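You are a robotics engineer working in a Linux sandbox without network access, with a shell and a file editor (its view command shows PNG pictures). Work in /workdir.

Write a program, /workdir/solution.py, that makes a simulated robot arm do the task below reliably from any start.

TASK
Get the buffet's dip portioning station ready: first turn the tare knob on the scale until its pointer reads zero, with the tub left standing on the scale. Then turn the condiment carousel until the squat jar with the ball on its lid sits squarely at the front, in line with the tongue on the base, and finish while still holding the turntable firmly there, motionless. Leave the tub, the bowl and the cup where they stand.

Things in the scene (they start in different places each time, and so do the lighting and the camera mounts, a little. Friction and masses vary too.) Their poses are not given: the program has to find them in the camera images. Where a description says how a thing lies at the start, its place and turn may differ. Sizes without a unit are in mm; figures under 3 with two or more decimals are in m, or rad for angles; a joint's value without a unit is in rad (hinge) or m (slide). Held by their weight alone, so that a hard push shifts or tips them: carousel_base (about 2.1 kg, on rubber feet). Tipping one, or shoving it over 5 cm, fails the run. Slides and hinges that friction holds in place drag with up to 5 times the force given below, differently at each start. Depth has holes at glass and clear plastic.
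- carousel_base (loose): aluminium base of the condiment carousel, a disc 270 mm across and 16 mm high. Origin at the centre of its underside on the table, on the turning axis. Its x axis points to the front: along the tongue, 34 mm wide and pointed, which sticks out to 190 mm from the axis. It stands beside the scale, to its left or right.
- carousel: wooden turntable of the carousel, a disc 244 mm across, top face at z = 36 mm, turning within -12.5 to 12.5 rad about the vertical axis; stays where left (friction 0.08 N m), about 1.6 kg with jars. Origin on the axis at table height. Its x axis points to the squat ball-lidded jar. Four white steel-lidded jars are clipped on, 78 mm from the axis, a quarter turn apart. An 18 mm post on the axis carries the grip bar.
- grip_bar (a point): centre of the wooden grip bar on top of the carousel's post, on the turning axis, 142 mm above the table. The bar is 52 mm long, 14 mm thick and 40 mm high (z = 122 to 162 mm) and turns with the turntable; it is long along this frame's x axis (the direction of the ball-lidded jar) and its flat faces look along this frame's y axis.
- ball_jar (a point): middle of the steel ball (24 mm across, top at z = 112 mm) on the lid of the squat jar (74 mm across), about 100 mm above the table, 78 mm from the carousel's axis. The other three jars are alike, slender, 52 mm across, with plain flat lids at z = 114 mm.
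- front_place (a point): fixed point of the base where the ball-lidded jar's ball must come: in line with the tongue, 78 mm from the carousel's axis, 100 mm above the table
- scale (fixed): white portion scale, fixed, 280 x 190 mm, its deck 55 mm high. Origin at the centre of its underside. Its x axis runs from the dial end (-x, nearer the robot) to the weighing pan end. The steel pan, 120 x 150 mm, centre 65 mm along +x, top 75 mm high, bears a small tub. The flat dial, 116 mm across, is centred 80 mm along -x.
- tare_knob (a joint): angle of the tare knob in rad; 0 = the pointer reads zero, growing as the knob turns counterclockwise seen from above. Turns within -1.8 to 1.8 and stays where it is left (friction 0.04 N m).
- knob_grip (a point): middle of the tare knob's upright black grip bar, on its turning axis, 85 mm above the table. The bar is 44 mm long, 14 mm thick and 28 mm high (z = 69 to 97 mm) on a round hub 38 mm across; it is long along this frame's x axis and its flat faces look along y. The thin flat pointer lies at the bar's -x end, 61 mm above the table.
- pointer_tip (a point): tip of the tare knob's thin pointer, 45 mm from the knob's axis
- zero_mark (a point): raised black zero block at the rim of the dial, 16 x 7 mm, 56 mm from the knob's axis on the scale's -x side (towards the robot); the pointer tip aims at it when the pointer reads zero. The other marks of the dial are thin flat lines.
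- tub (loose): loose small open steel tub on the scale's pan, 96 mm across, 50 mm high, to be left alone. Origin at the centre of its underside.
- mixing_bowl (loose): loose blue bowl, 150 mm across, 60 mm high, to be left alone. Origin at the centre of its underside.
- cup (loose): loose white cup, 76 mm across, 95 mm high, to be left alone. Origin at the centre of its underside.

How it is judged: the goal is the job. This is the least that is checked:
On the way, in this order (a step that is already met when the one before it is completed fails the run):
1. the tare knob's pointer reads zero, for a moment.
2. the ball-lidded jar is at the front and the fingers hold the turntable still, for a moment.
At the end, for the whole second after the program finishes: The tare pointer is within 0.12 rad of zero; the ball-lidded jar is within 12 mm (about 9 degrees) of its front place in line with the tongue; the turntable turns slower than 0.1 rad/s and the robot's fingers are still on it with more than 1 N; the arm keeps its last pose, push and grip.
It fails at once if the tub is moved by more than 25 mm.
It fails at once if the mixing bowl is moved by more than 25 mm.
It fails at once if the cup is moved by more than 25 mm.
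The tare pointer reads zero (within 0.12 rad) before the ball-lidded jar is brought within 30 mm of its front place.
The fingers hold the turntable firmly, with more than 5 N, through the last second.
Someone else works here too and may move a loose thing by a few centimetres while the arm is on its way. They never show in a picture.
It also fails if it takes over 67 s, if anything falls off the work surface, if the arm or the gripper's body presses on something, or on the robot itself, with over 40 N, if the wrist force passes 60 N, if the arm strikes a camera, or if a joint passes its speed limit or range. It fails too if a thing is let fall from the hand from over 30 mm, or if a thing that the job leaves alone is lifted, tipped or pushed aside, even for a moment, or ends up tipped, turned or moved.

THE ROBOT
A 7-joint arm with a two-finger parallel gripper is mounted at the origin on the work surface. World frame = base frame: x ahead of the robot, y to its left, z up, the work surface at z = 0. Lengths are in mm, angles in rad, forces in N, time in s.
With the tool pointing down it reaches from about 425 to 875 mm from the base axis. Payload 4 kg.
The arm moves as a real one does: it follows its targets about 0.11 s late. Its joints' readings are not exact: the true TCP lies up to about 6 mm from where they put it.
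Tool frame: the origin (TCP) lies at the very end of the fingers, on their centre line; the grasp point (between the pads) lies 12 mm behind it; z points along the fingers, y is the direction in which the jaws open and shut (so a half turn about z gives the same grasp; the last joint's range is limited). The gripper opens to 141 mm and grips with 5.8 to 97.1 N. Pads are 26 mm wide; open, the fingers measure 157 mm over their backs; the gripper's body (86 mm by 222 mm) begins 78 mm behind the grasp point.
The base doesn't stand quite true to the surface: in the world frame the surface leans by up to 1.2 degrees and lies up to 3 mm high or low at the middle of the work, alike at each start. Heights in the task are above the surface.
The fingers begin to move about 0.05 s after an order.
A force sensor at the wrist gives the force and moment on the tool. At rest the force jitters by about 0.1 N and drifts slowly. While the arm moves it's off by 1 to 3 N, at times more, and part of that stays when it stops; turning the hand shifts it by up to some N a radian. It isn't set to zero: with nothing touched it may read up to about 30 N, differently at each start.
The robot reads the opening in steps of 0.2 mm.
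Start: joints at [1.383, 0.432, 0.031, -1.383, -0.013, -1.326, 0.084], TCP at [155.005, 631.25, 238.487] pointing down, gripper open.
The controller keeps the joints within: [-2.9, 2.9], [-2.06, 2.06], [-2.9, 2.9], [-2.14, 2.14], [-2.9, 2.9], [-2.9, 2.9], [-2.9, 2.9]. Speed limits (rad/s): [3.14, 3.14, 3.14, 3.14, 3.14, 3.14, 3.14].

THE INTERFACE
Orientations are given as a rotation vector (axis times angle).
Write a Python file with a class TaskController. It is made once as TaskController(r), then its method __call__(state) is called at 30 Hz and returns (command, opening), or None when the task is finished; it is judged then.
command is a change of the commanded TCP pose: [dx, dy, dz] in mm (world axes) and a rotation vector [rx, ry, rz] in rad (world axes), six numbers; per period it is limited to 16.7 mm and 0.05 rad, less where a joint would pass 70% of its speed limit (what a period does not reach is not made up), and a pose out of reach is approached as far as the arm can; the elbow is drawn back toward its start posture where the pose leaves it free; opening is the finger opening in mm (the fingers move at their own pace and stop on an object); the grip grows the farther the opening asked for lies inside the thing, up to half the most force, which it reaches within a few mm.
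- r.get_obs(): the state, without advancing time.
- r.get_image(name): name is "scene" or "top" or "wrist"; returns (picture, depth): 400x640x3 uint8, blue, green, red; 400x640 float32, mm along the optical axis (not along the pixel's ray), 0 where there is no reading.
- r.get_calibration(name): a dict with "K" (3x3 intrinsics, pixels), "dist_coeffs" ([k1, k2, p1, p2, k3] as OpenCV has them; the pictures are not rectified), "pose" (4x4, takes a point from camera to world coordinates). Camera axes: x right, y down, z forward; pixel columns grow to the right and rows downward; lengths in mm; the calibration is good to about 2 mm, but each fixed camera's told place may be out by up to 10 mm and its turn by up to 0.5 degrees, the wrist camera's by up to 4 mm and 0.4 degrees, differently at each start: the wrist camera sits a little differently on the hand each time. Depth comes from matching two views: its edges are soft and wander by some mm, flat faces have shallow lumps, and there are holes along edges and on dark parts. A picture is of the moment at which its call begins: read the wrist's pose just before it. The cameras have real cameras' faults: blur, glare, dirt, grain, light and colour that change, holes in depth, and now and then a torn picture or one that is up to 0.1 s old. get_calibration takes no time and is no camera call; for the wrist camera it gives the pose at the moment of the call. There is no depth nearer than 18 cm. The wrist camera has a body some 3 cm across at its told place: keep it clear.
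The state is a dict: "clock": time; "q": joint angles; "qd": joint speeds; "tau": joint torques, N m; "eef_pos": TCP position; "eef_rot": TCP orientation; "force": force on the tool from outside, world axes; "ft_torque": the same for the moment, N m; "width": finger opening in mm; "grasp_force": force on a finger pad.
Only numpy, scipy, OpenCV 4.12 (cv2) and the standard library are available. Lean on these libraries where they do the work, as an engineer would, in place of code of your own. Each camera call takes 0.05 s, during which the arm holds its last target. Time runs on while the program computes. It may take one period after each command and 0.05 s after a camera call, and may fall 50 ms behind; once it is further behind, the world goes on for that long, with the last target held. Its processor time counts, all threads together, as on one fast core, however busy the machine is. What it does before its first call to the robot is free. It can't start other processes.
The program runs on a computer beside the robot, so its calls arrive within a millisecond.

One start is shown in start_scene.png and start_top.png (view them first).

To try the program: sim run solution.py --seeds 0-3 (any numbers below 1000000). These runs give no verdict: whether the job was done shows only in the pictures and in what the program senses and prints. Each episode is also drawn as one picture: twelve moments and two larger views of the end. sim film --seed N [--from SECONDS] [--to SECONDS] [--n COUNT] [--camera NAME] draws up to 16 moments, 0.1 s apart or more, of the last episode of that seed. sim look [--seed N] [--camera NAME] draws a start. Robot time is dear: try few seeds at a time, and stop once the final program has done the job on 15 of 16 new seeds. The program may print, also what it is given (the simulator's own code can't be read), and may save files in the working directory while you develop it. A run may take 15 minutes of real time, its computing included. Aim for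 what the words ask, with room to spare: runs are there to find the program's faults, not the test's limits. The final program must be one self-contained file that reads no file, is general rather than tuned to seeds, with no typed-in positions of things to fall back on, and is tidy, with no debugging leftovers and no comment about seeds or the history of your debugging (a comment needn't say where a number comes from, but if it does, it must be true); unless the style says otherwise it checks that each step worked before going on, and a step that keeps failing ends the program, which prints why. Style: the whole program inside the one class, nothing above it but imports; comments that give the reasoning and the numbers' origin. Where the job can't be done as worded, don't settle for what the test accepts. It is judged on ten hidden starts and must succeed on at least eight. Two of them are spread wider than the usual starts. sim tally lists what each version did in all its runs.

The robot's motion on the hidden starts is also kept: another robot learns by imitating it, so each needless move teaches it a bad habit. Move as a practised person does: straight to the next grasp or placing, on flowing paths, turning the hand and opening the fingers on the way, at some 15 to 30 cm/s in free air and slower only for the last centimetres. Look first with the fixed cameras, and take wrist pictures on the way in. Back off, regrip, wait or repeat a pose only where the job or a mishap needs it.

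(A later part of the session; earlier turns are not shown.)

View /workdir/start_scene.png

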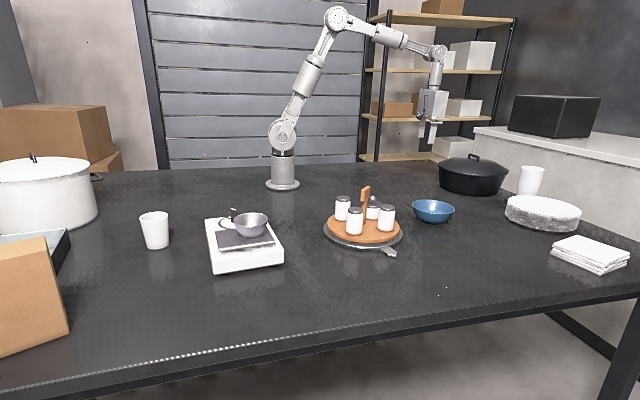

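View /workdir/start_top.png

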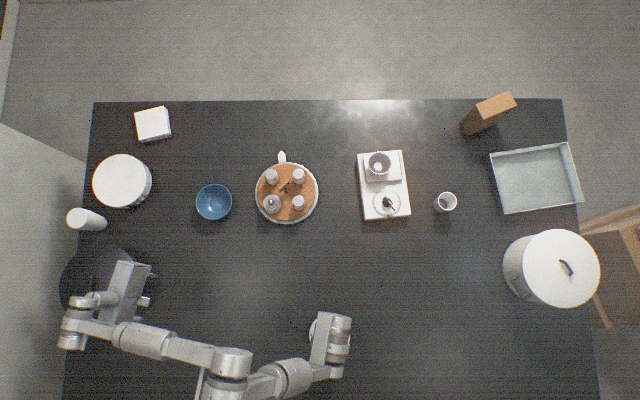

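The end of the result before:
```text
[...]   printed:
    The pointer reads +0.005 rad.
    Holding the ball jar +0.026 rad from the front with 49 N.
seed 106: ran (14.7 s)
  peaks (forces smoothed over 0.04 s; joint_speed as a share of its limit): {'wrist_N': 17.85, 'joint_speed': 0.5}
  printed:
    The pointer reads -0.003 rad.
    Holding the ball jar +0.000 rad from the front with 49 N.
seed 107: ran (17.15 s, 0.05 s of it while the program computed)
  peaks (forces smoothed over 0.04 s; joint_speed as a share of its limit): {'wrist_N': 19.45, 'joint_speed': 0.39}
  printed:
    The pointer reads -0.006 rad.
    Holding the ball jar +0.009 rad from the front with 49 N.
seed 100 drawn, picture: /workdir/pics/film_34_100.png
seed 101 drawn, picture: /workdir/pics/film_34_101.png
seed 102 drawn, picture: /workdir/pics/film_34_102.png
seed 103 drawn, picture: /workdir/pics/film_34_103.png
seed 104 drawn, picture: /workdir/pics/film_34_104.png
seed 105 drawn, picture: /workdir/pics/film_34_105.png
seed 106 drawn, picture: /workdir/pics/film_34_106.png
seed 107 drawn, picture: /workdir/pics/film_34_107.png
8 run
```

```bash
cd /workdir; cat > m.py <<'E'
import cv2,numpy as np,sys
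L=[]
for f in sys.argv[1:]:
    im=cv2.imread(f);b=im[675:]
    L.append(np.hstack([b[20:320,40:560],cv2.resize(b[110:290,760:1060],(500,300),interpolation=cv2.INTER_CUBIC)]))
cv2.imwrite('S.png',np.vstack([np.hstack(L[i:i+2]) for i in range(0,len(L),2)]))
E
python3 m.py pics/film_34_10[0-7].png
```

View /workdir/S.png

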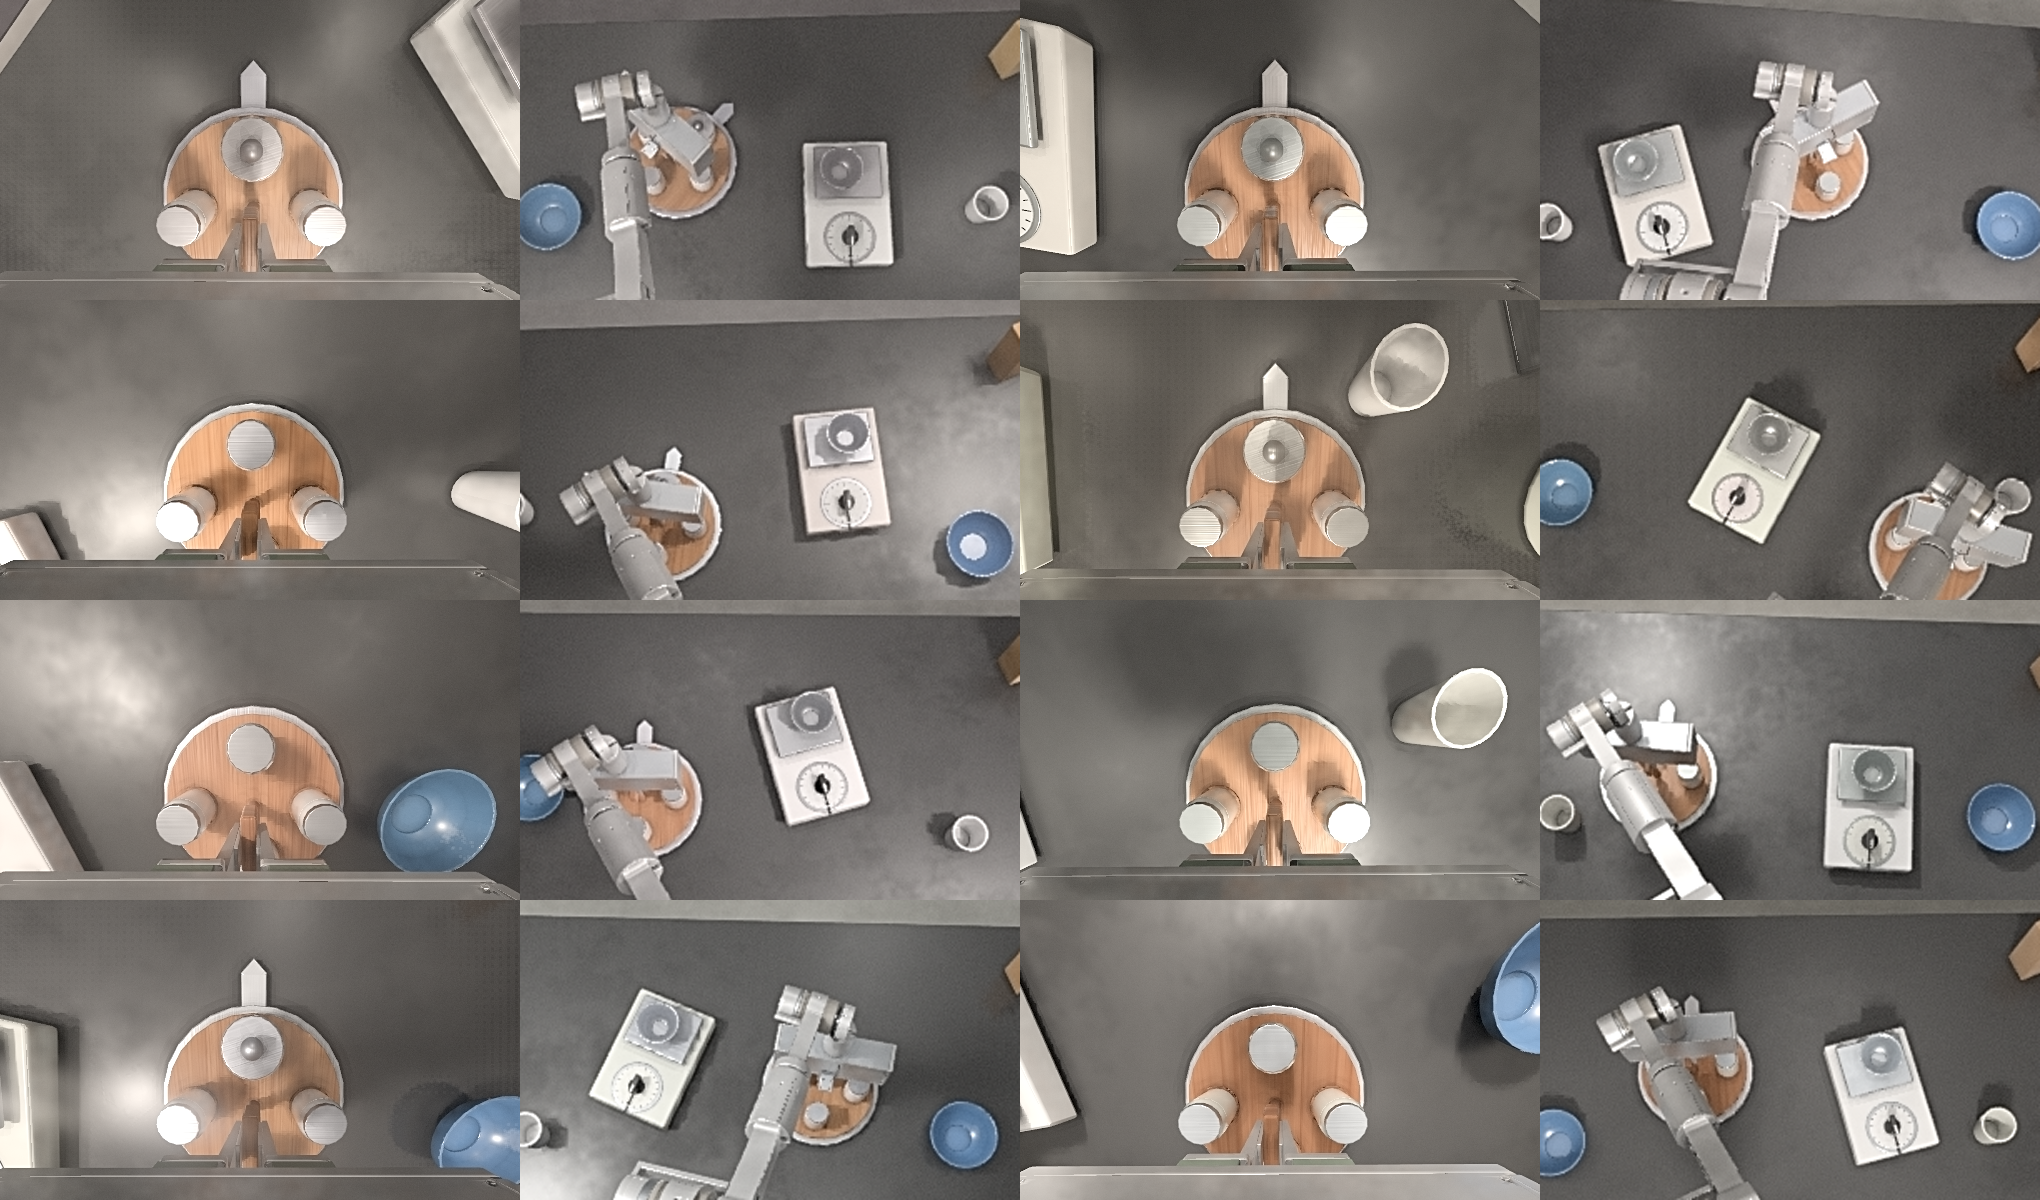

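```bash
cd /workdir; sim run solution.py --seeds 108-115 | grep -v drawn; python3 m.py $(ls pics/film_*_10[89].png pics/film_*_11[0-5].png)
python3 - <<'E'
import cv2,numpy as np,glob
L=[cv2.resize(cv2.imread(glob.glob('pics/film_*_%d.png'%s)[0])[450:675,900:1200][70:180,60:260],None,fx=2.5,fy=2.5,interpolation=cv2.INTER_CUBIC) for s in range(100,116)]
cv2.imwrite('T.png',np.vstack([np.hstack(L[i:i+4]) for i in range(0,16,4)]))
E
```

View /workdir/S.png

View /workdir/T.png

```text
seed 108: ran (15.17 s)
  peaks (forces smoothed over 0.04 s; joint_speed as a share of its limit): {'wrist_N': 13.65, 'joint_speed': 0.37}; upsets: ['carousel_base was moved 27 mm at 2.6 s']
  printed:
    The pointer reads -0.015 rad.
    Holding the ball jar +0.000 rad from the front with 49 N.
seed 109: ran (14.24 s, 0.06 s of it while the program computed)
  peaks (forces smoothed over 0.04 s; joint_speed as a share of its limit): {'wrist_N': 9.12, 'joint_speed': 0.38}
  printed:
    The pointer reads -0.017 rad.
    Holding the ball jar +0.009 rad from the front with 49 N.
seed 110: ran (15.57 s, 0.07 s of it while the program computed)
  peaks (forces smoothed over 0.04 s; joint_speed as a share of its limit): {'wrist_N': 14.12, 'joint_speed': 0.65}
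  printed:
    The pointer reads -0.015 rad.
    Holding the ball jar -0.009 rad from the front with 49 N.
seed 111: ran (15.7 s, 0.07 s of it while the program computed)
  peaks (forces smoothed over 0.04 s; joint_speed as a share of its limit): {'wrist_N': 17.41, 'joint_speed': 0.39}
  printed:
    The pointer reads +0.011 rad.
    Holding the ball jar +0.017 rad from the front with 49 N.
seed 112: ran (14.57 s)
  peaks (forces smoothed over 0.04 s; joint_speed as a share of its limit): {'wrist_N': 16.7, 'joint_speed': 0.37}
  printed:
    The pointer reads -0.007 rad.
    Holding the ball jar +0.000 rad from the front with 49 N.
seed 113: ran (13.92 s, 0.05 s of it while the program computed)
  peaks (forces smoothed over 0.04 s; joint_speed as a share of its limit): {'wrist_N': 13.97, 'joint_speed': 0.38}
  printed:
    The pointer reads +0.003 rad.
    Holding the ball jar -0.009 rad from the front with 49 N.
seed 114: ran (14.73 s)
  peaks (forces smoothed over 0.04 s; joint_speed as a share of its limit): {'wrist_N': 14.1, 'joint_speed': 0.38}
  printed:
    The pointer reads +0.005 rad.
    Holding the ball jar -0.009 rad from the front with 49 N.
seed 115: ran (13.05 s, 0.08 s of it while the program computed)
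  peaks (forces smoothed over 0.04 s; joint_speed as a share of its limit): {'wrist_N': 16.49, 'joint_speed': 0.38}
  printed:
    The pointer reads +0.012 rad.
    Holding the ball jar +0.009 rad from the front with 49 N.
8 run
```

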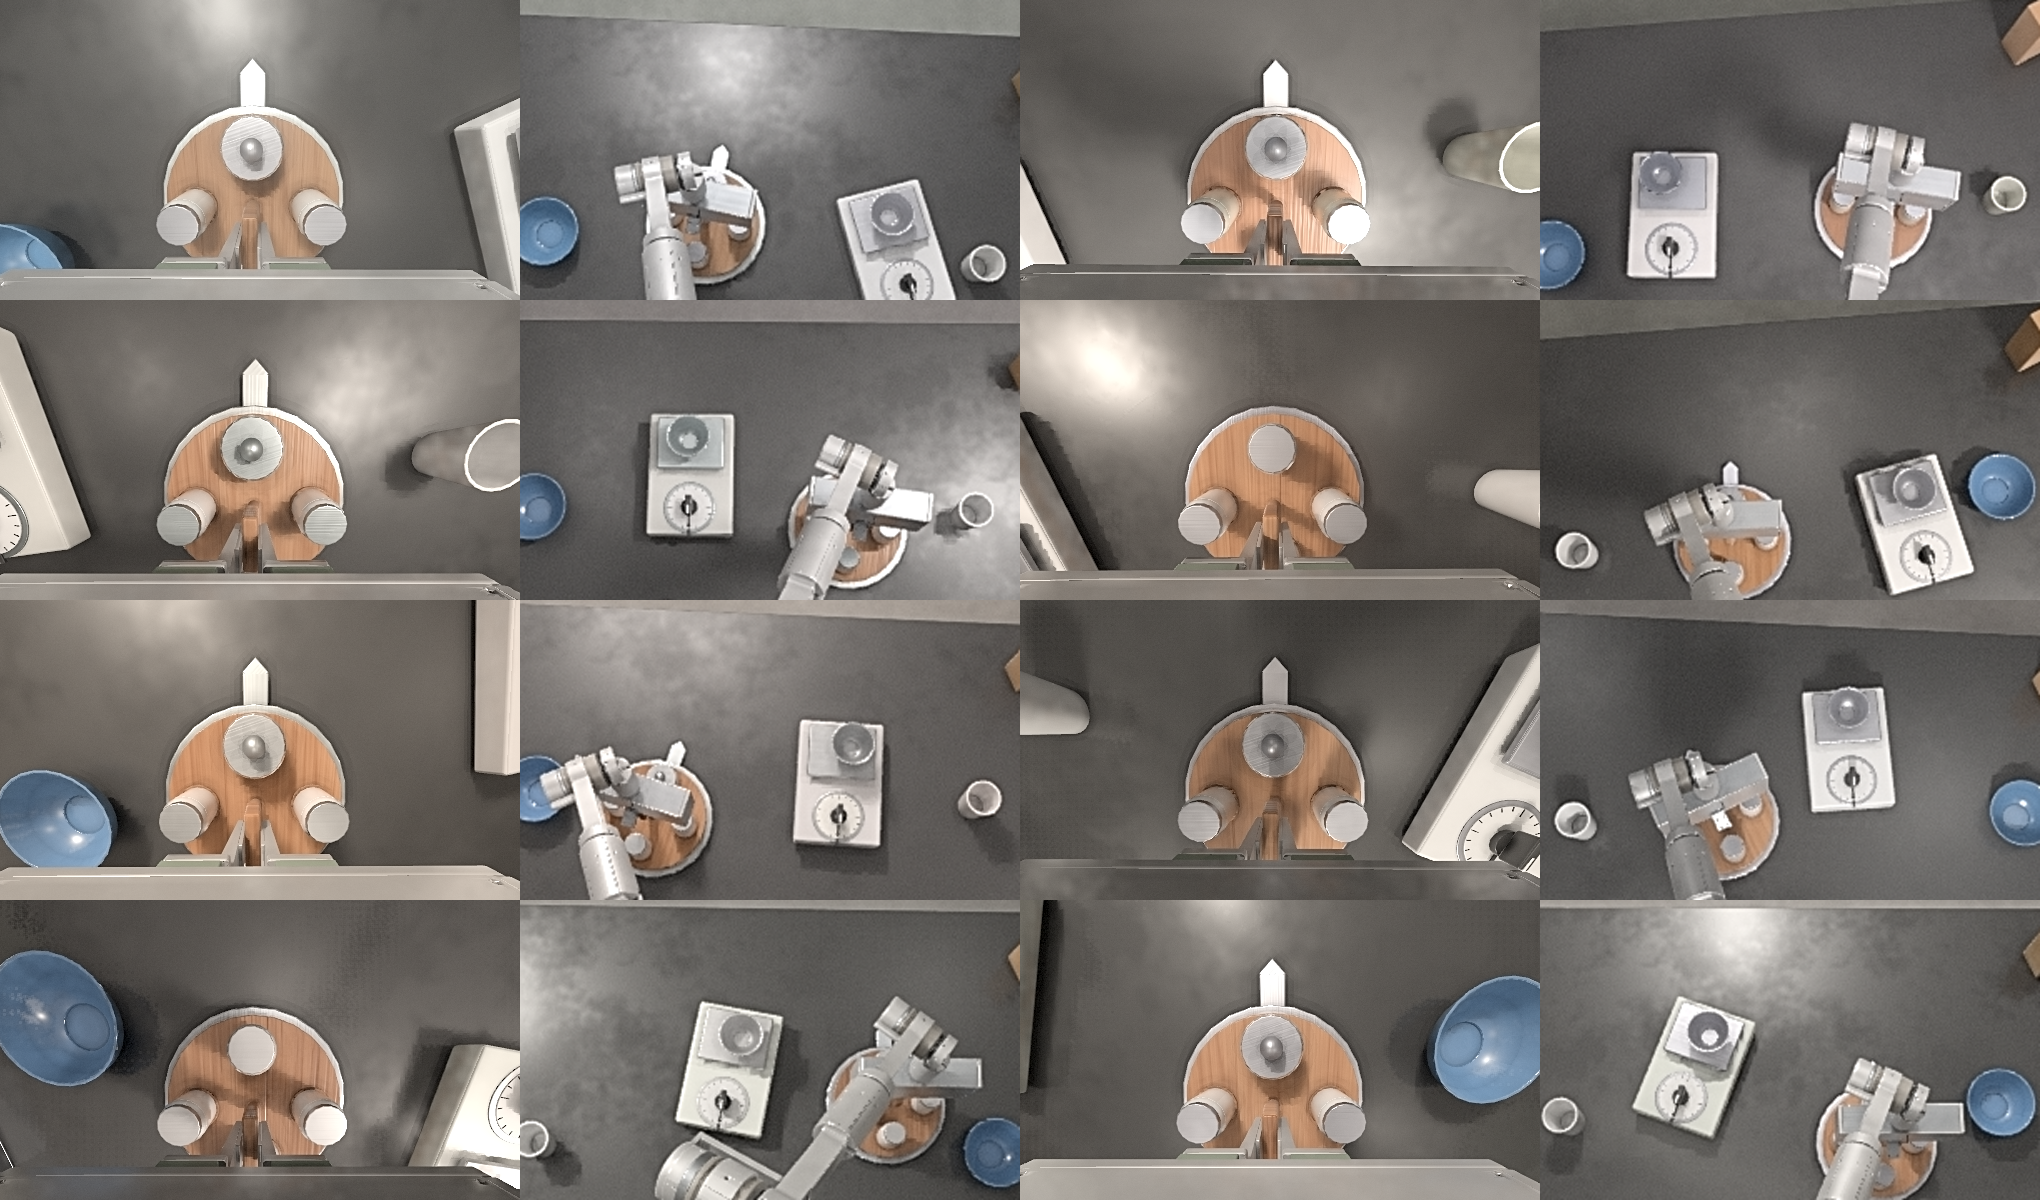

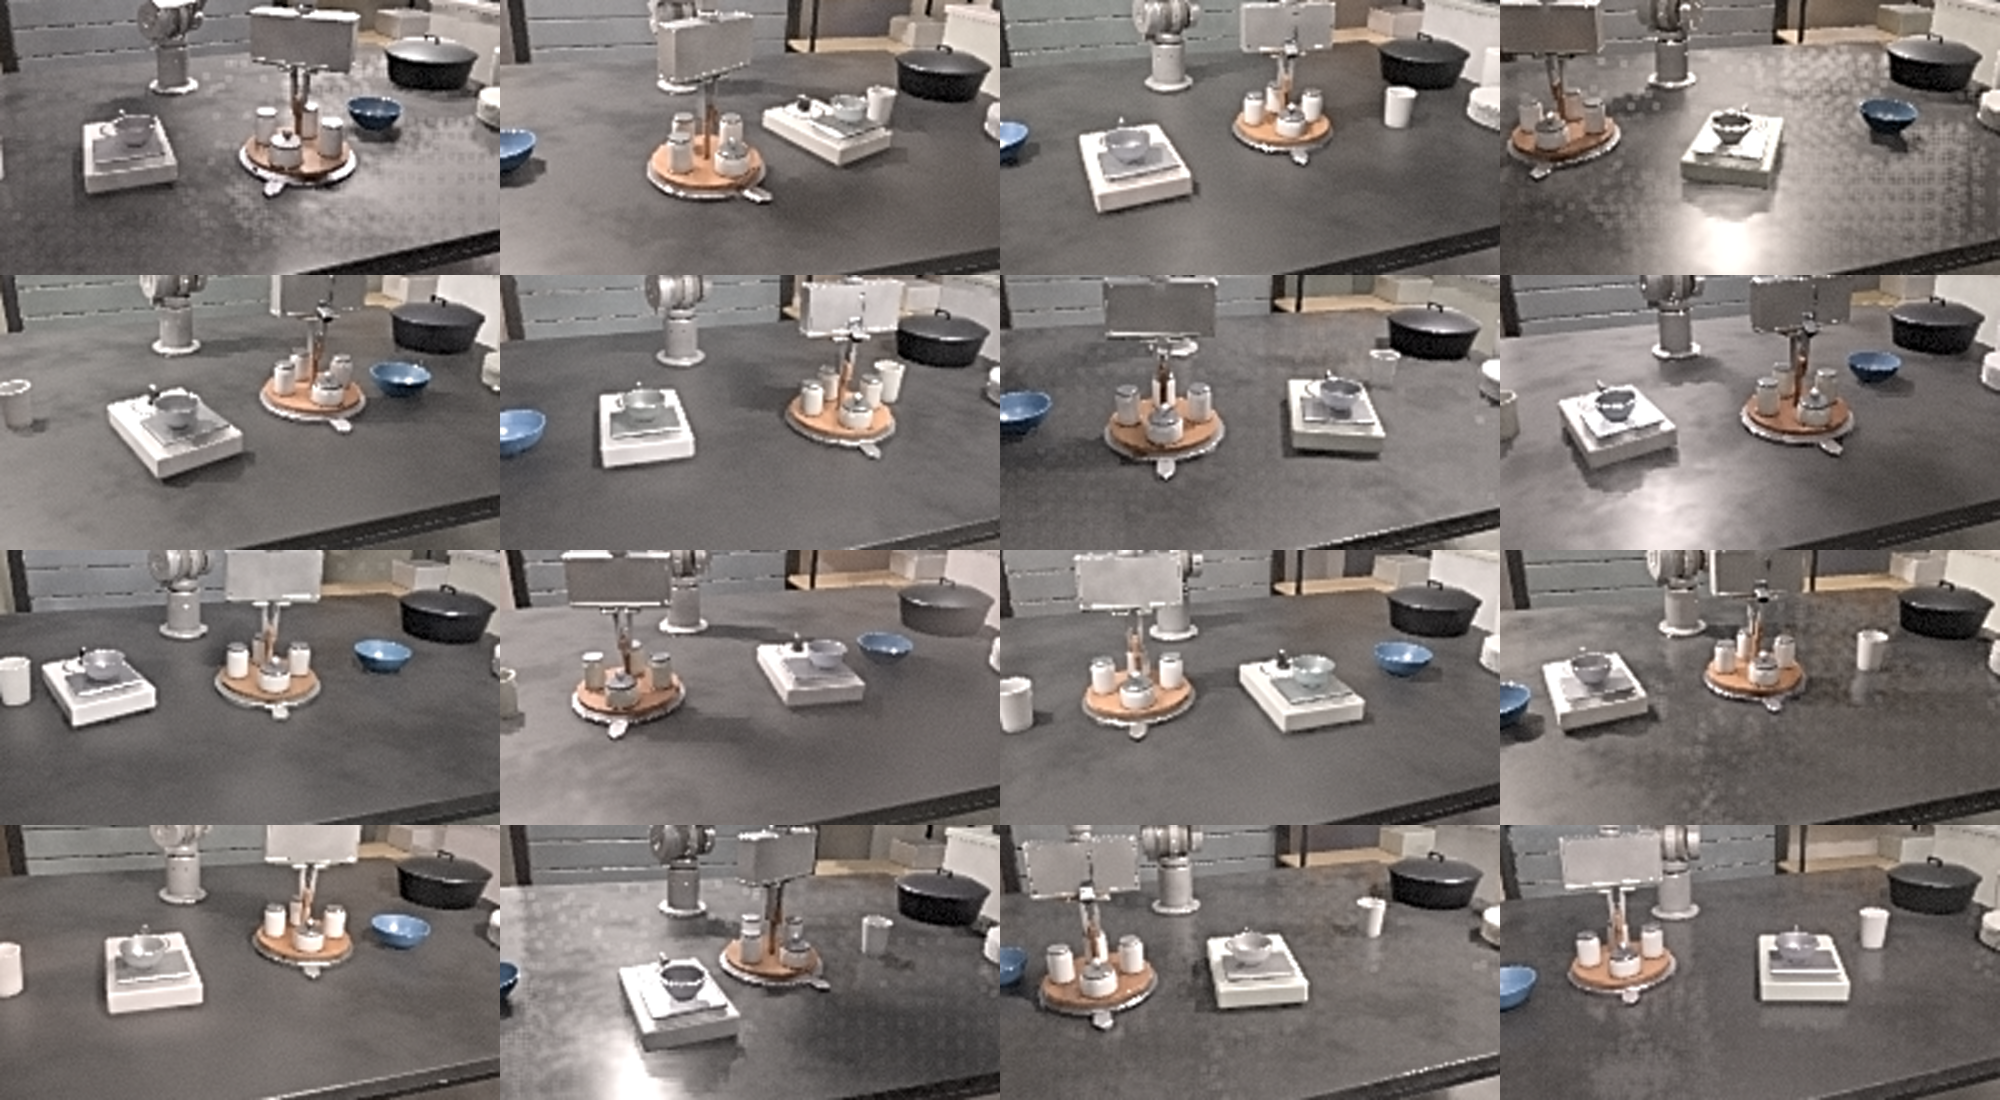

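```bash
cd /workdir; python3 -c "
import cv2,glob
im=cv2.imread(glob.glob('pics/film_*_108.png')[0]);cv2.imwrite('S.png',cv2.resize(im[860:1010,910:1070],None,fx=4,fy=4,interpolation=2))"; sim tally; rm -f dev.py dev2.py e[1-5].py proto.py probe.py dump.py; head -8 solution.py
```

View /workdir/S.png

```text
version 1, dump.py: 2 runs, on seeds 0-1; peak wrist force 0 N, highest fall 0 mm, largest shift of a thing to be left alone 0 mm
version 2, dump.py: 10 runs, on seeds 2-11; peak wrist force 0 N, highest fall 0 mm, largest shift of a thing to be left alone 0 mm
version 3, probe.py: 1 runs, on seeds 0; peak wrist force 2 N, highest fall 0 mm, largest shift of a thing to be left alone 0 mm
version 4, dev.py: 2 runs, on seeds 0-1; peak wrist force 14 N, highest fall 0 mm, largest shift of a thing to be left alone 0 mm
version 5, dev.py: 4 runs, on seeds 0,2-3,10; peak wrist force 21 N, highest fall 0 mm, largest shift of a thing to be left alone 0 mm
version 6, dev.py: 4 runs, on seeds 2,9,11-12; peak wrist force 18 N, highest fall 0 mm, largest shift of a thing to be left alone 0 mm
version 7, dev.py: 2 runs, on seeds 2,9; peak wrist force 16 N, highest fall 0 mm, largest shift of a thing to be left alone 0 mm
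version 8, dev2.py: 1 runs, on seeds 11; peak wrist force 17 N, highest fall 0 mm, largest shift of a thing to be left alone 0 mm
version 9, solution.py as it stands: 16 runs, on seeds 100-115; peak wrist force 19 N, highest fall 0 mm, largest shift of a thing to be left alone 0 mm
import cv2
import numpy as np
from scipy import ndimage
from scipy.optimize import least_squares
from scipy.spatial.transform import Rotation


class TaskController:
```

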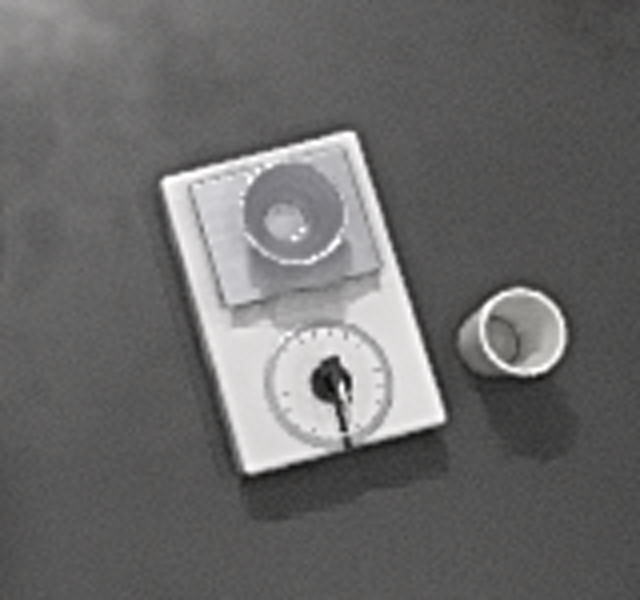

